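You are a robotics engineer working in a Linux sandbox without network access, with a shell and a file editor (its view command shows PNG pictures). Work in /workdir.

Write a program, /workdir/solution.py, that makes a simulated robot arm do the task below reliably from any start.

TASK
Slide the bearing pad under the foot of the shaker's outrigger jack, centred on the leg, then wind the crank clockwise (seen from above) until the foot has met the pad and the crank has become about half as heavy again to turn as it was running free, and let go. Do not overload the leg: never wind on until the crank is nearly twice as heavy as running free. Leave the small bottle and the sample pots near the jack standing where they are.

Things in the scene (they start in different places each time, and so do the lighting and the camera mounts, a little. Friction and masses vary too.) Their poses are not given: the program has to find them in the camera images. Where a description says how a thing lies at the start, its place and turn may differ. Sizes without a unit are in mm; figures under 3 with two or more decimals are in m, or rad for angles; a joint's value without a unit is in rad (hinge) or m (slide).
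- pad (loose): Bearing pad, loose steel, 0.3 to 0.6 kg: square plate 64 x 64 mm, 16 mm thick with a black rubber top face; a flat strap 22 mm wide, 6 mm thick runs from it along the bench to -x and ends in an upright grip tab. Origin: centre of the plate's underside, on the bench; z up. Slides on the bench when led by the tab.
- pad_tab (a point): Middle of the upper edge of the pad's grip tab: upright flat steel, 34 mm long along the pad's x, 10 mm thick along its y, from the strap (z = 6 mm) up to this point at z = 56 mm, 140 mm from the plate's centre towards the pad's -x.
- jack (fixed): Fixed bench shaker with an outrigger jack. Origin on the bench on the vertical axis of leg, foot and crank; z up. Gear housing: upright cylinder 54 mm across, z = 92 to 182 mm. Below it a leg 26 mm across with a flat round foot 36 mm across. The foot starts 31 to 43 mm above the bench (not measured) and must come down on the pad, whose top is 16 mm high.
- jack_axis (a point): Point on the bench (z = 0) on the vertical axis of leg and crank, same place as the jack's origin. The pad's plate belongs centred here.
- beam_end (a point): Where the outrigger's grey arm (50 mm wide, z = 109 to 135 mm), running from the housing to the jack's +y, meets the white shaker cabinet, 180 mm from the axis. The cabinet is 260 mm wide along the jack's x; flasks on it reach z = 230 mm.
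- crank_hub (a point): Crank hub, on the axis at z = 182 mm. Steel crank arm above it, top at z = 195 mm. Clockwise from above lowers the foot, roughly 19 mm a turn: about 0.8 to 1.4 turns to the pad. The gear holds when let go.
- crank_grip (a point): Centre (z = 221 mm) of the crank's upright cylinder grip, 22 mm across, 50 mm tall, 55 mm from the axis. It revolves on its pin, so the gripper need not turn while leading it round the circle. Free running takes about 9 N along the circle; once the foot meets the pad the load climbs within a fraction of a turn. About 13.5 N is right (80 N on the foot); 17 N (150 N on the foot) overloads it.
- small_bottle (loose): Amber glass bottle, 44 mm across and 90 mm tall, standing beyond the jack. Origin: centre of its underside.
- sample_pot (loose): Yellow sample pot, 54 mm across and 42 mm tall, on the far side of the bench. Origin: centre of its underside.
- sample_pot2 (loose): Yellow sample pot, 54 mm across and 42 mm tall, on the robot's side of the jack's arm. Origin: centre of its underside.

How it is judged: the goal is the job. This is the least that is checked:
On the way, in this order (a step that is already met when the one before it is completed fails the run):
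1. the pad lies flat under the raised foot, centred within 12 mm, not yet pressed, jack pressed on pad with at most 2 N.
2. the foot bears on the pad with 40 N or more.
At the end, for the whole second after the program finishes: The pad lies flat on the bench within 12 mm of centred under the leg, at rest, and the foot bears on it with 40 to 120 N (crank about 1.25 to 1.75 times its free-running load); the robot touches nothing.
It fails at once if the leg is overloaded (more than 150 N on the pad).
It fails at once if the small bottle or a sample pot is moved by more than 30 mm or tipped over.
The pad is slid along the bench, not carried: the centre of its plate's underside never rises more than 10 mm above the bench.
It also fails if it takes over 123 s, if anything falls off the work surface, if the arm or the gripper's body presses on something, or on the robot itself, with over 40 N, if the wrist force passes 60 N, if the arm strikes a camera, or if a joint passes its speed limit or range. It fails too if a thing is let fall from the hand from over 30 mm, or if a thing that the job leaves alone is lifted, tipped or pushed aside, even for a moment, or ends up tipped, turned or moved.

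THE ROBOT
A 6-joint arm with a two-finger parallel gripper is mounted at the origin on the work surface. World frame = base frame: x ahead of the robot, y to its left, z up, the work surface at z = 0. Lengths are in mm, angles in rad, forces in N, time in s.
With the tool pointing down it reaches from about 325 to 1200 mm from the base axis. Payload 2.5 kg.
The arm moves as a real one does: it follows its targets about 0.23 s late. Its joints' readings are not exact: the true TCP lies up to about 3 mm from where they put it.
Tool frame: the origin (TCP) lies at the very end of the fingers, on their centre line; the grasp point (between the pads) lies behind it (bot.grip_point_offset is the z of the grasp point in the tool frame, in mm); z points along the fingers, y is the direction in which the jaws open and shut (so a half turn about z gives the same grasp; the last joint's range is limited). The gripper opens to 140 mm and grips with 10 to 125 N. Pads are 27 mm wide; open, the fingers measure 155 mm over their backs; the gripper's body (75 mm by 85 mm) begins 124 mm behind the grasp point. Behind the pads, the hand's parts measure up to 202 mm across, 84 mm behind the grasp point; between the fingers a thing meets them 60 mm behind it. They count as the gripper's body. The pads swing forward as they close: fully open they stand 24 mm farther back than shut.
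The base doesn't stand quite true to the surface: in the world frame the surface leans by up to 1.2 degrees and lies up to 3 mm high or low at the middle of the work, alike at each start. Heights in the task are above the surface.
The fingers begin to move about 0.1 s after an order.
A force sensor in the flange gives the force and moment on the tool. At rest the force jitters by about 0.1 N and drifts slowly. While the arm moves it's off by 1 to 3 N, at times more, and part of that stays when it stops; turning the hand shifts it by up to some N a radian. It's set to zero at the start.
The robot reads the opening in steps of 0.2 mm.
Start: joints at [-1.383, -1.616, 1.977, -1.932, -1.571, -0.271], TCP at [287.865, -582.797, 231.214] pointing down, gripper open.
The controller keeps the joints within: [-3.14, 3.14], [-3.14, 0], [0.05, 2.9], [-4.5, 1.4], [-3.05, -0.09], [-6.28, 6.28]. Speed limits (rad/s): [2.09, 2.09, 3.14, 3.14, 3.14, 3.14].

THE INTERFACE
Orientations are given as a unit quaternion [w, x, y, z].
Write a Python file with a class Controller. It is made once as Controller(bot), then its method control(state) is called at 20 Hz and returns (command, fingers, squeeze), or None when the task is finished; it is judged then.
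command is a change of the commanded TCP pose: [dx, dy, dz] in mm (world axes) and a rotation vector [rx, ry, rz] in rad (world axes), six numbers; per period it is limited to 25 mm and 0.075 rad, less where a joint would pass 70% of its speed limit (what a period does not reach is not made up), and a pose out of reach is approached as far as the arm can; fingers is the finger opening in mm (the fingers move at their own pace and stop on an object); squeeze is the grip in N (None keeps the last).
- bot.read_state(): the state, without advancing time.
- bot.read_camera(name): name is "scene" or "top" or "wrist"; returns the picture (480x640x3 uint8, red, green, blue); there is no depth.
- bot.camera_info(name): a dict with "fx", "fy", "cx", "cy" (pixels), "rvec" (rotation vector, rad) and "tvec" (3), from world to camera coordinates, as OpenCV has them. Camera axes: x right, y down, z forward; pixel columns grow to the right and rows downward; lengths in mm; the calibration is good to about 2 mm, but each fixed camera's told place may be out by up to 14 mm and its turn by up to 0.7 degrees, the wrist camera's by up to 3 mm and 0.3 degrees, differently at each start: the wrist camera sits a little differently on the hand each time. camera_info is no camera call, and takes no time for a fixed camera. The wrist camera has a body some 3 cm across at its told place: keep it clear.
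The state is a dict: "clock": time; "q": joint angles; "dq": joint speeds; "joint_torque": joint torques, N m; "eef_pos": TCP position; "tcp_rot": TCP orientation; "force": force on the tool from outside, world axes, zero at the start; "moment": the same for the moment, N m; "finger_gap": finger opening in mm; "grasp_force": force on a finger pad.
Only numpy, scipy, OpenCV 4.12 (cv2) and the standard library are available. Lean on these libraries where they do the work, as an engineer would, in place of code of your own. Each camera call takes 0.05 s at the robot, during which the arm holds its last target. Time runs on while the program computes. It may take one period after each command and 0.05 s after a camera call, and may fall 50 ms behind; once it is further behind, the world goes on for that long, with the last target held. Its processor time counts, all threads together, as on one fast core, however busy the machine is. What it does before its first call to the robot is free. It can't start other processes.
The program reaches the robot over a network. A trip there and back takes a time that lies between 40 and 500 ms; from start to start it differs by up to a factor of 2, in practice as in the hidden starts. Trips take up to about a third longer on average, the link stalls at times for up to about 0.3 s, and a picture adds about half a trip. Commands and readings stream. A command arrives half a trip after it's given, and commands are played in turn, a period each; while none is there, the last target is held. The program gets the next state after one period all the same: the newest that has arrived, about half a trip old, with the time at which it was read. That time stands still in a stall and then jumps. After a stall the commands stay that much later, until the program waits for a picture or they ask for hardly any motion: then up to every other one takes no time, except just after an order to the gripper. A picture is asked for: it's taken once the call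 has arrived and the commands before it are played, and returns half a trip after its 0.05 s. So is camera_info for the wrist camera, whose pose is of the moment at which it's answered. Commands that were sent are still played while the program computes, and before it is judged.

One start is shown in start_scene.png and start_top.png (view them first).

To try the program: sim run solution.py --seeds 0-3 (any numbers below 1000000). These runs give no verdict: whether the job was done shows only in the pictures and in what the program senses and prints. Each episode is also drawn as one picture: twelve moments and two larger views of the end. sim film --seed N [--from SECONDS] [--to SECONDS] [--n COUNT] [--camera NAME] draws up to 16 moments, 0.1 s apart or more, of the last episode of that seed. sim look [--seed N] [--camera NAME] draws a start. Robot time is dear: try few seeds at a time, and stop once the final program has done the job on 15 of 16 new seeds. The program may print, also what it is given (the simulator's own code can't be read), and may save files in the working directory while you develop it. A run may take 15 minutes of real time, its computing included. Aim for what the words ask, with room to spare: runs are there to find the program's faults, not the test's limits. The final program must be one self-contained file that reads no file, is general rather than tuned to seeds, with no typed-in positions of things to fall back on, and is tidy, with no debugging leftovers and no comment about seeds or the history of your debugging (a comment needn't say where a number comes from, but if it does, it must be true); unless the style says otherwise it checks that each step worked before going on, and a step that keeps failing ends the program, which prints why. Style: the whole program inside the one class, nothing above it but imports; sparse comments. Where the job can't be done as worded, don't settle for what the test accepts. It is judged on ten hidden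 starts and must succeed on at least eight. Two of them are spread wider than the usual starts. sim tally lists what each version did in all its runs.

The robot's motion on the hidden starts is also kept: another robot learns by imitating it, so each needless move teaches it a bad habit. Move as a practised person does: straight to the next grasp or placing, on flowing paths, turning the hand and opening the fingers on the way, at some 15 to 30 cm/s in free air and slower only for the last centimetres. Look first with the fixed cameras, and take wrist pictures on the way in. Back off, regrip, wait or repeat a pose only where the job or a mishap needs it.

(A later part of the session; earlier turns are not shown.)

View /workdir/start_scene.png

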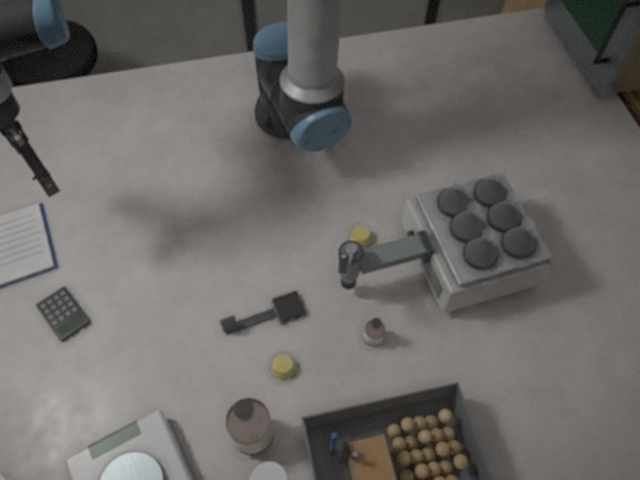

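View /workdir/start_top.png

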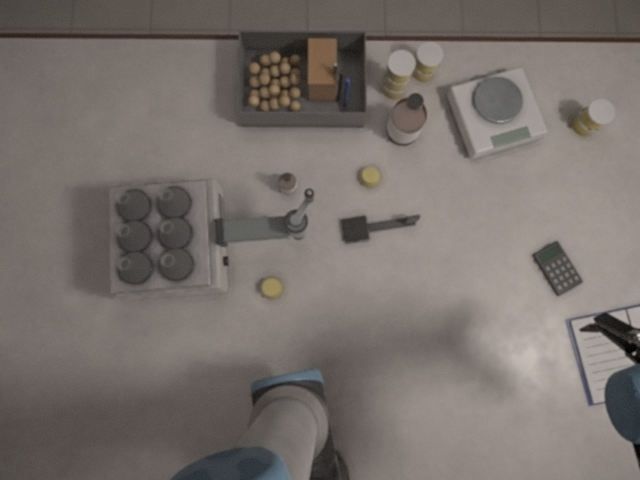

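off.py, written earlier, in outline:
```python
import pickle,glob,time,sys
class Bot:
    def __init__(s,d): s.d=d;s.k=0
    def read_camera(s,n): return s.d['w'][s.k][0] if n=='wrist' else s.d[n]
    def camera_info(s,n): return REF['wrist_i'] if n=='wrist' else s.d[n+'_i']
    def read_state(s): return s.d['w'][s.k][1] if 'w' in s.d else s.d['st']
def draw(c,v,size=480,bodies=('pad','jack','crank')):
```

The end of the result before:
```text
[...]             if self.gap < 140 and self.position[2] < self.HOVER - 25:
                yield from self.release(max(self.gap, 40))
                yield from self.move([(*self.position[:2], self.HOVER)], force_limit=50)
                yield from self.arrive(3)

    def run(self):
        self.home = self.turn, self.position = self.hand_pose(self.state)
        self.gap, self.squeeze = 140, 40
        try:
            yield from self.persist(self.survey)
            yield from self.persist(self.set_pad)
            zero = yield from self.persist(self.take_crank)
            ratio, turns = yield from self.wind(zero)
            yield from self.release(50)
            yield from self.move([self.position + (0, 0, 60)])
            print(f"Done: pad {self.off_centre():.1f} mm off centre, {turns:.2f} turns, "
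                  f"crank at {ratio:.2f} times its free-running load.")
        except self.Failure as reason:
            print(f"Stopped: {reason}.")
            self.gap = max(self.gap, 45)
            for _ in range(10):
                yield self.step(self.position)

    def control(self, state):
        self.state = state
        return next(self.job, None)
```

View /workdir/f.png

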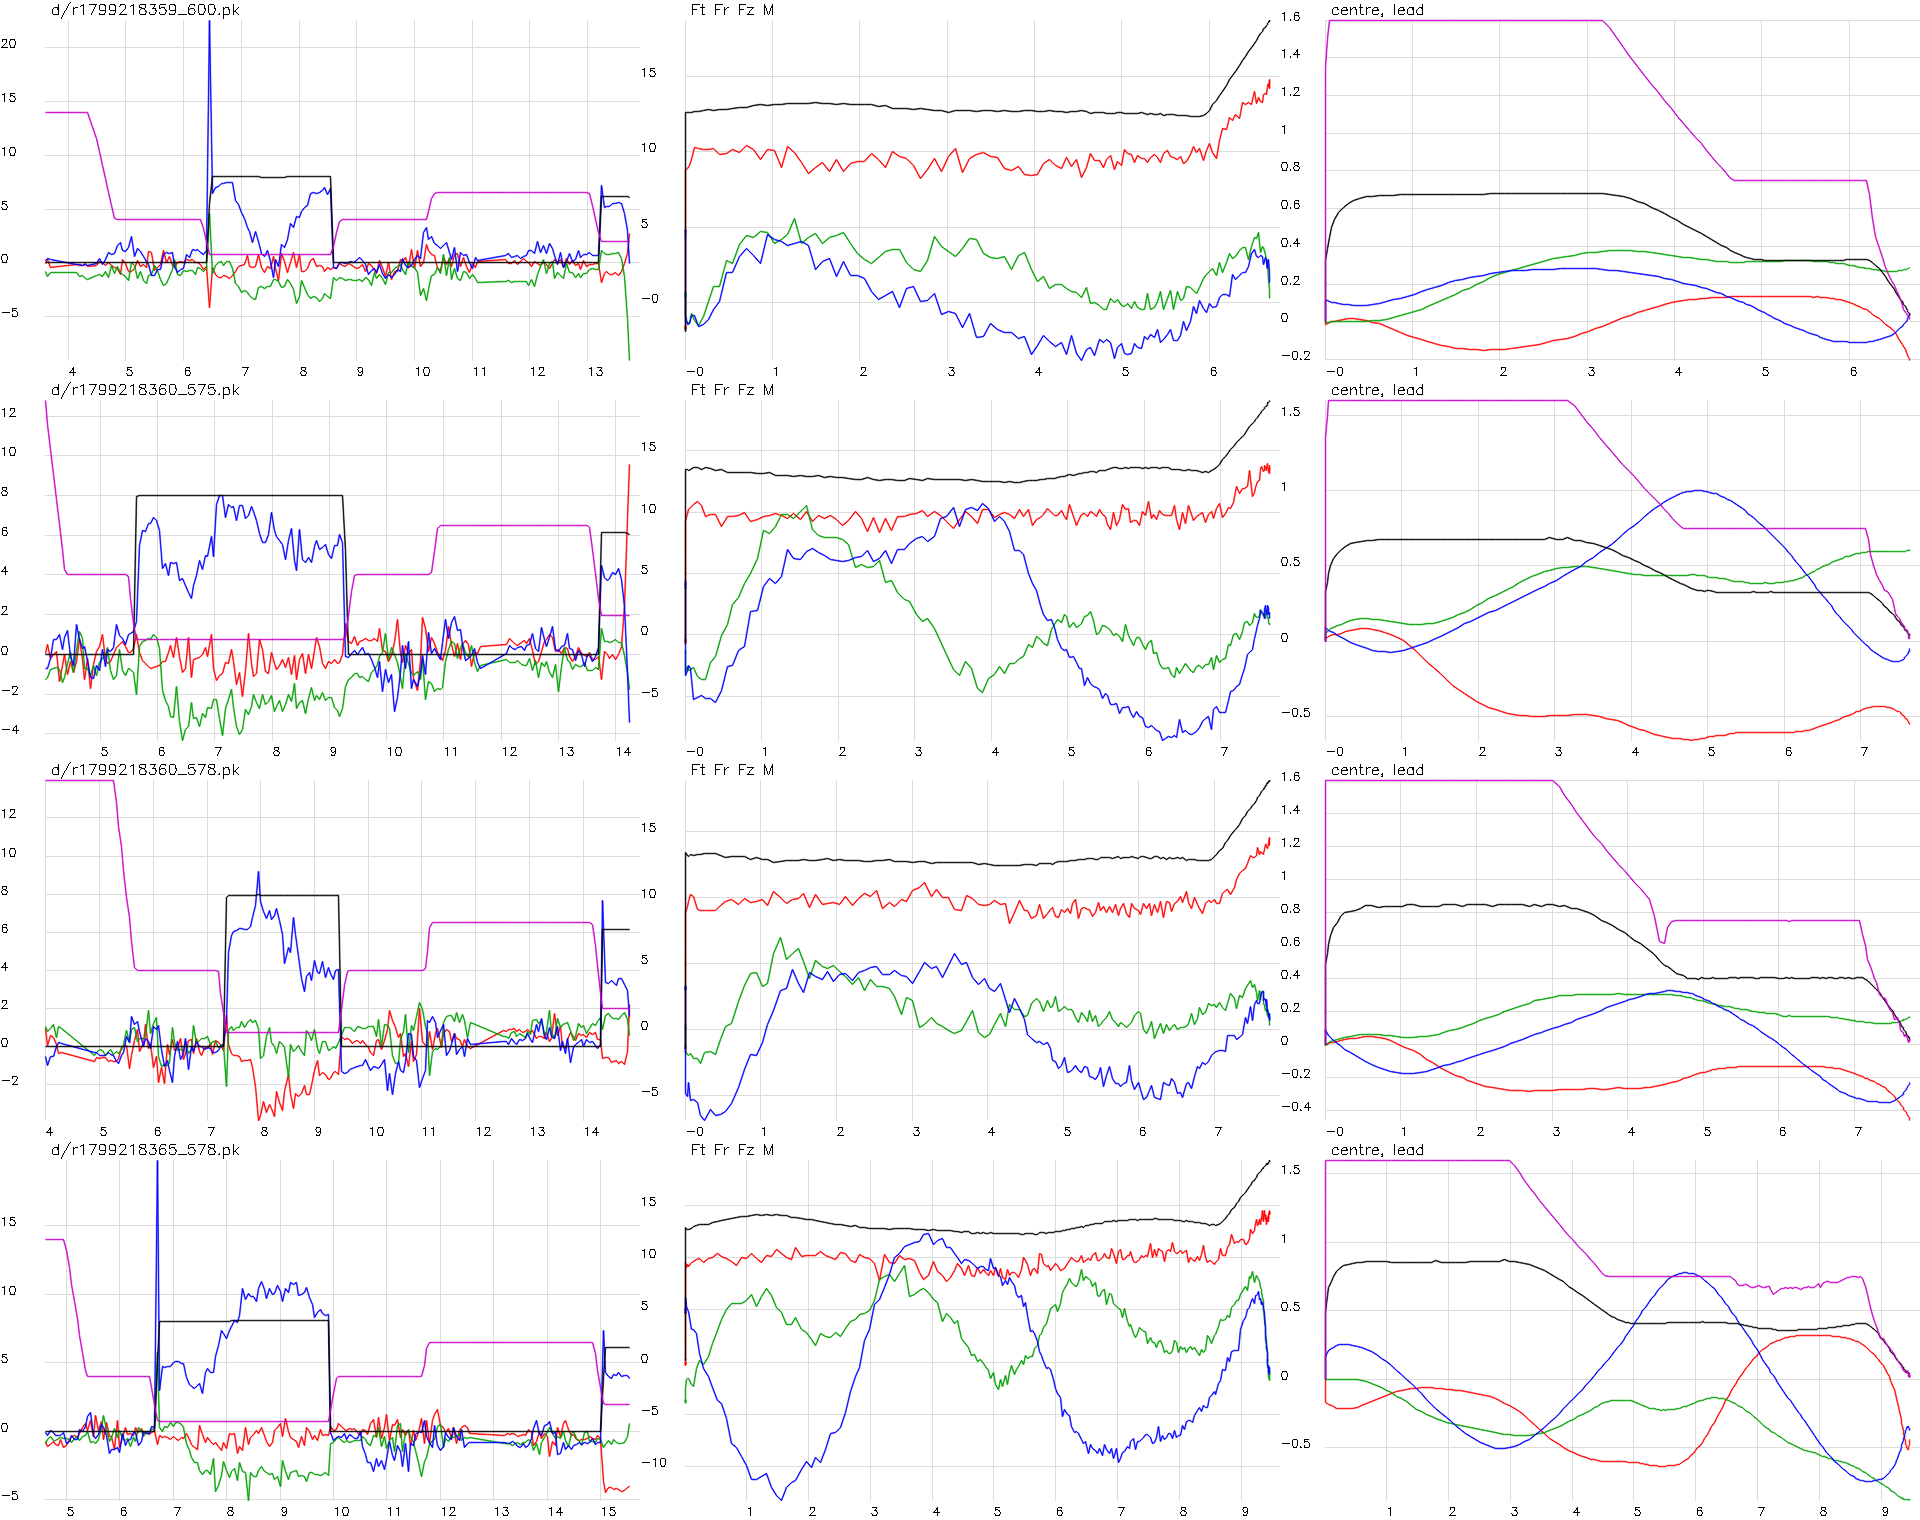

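```bash
cd /workdir; cat > t4.py <<'E'
from off import *
import builtins
I=[];P=builtins.print;builtins.print=lambda *a:0;E=[]
for f in sorted(glob.glob('d/r*')):
    d=pickle.load(open(f,'rb'));M=d['marks']
    if len(d['w'])<2 or '955_590' in f or '731_578' in f: continue
    b=Bot(d);c=Controller(b);c.survey();J=[draw(c,v,480,('pad',)) for v in c.views];c.look(36,'pad');J.append(draw(c,c.views[-1],480,('pad',)));x1=c.x.copy()
    xs=[m[2] for m in M if m[0]=='slide'][0];mv=xs[6:8]-xs[3:5]
    b.k=1;T=c.hand_pose(d['w'][1][1])[0];c.x[3:6]=*(x1[3:5]+mv),np.arctan2(-T[1,0],-T[0,0]);c.cov[3:6,3:6]+=np.diag([10,10,.1])**2
    c.look(12,'pad','jack','crank');J.append(draw(c,c.views[-1],480,('pad','jack')))
    dp=c.x[3:5]-x1[3:5]-mv;dj=c.x[6:8]-x1[6:8];E.append(np.r_[dp,dj,dp-dj,np.degrees(x1[1:3])-[-.38,-.18]])
    P(f,'dpad',dp,'djack',dj,'err',dp-dj,'z',x1[0].round(1),c.x[0].round(1),np.degrees(x1[1:3]),np.degrees(c.x[1:3]))
    if f[-10:] in('360_575.pk','023_533.pk','365_578.pk'): I+=J
P('rms',np.sqrt(np.mean(np.square(E),0)),'mean',np.mean(E,0))
cv2.imwrite('w.png',tile(I,4))
E
python3 t4.py
```

View /workdir/w.png

```text
d/r1799216955_616.pk dpad [0.75 2.72] djack [-0.3  -0.08] err [1.05 2.8 ] z -5.5 -6.0 [ 0.12 -0.36] [ 0.21 -0.34]
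d/r1799217718_497.pk dpad [ 0.07 -0.32] djack [ 0.13 -2.58] err [-0.06  2.26] z -7.2 -6.6 [0.01 0.03] [-0.02 -0.36]
d/r1799217719_560.pk dpad [-1.13  2.18] djack [-0.68  0.45] err [-0.44  1.72] z -1.0 -3.3 [-0.05 -0.26] [-0.11 -0.38]
d/r1799217721_679.pk dpad [ 0.61 -0.69] djack [0.33 0.09] err [ 0.28 -0.78] z -3.6 -4.6 [-0.17 -0.22] [-0.11 -0.33]
d/r1799217722_590.pk dpad [-0.03  0.4 ] djack [1.35 0.48] err [-1.38 -0.08] z -3.8 -5.1 [0.19 0.14] [0.07 0.02]
d/r1799217737_532.pk dpad [ 1.91 -0.17] djack [-2.78  2.01] err [ 4.69 -2.18] z -3.3 -2.6 [0.14 0.39] [0.48 0.27]
d/r1799218023_533.pk dpad [ 2.49 -5.22] djack [-0.9   5.26] err [  3.39 -10.48] z 1.4 -1.2 [0.07 0.3 ] [0.2  0.18]
d/r1799218025_616.pk dpad [ 1.15 -0.37] djack [-0.92  0.34] err [ 2.07 -0.71] z -4.5 -6.0 [ 0.1  -0.25] [ 0.15 -0.22]
d/r1799218026_578.pk dpad [ 0.67 -1.65] djack [-0.96  0.47] err [ 1.63 -2.13] z -2.2 -4.7 [-0.12 -0.18] [-0.1  -0.09]
d/r1799218028_407.pk dpad [0.73 1.57] djack [0.62 2.13] err [ 0.11 -0.56] z -4.9 -6.9 [-0.45  0.37] [-0.46  0.29]
d/r1799218359_600.pk dpad [0.04 2.  ] djack [-0.3   3.01] err [ 0.34 -1.  ] z -1.6 -4.7 [ 0.14 -0.27] [-0.   -0.43]
d/r1799218360_575.pk dpad [ 1.45 -4.52] djack [-0.89  1.45] err [ 2.34 -5.97] z -2.3 -3.2 [-0.16  0.43] [-0.16  0.54]
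d/r1799218360_578.pk dpad [ 1.12 -1.21] djack [-1.03  0.5 ] err [ 2.16 -1.72] z -2.0 -4.3 [-0.11 -0.15] [-0.06 -0.06]
d/r1799218365_578.pk dpad [0.39 3.18] djack [1.35 0.56] err [-0.97  2.62] z -0.4 -2.9 [-0.43  0.16] [-0.76 -0.01]
rms [1.13 2.41 1.1  1.99 1.98 3.62 0.38 0.33] mean [ 0.73 -0.15 -0.35  1.01  1.09 -1.16  0.33  0.19]
```

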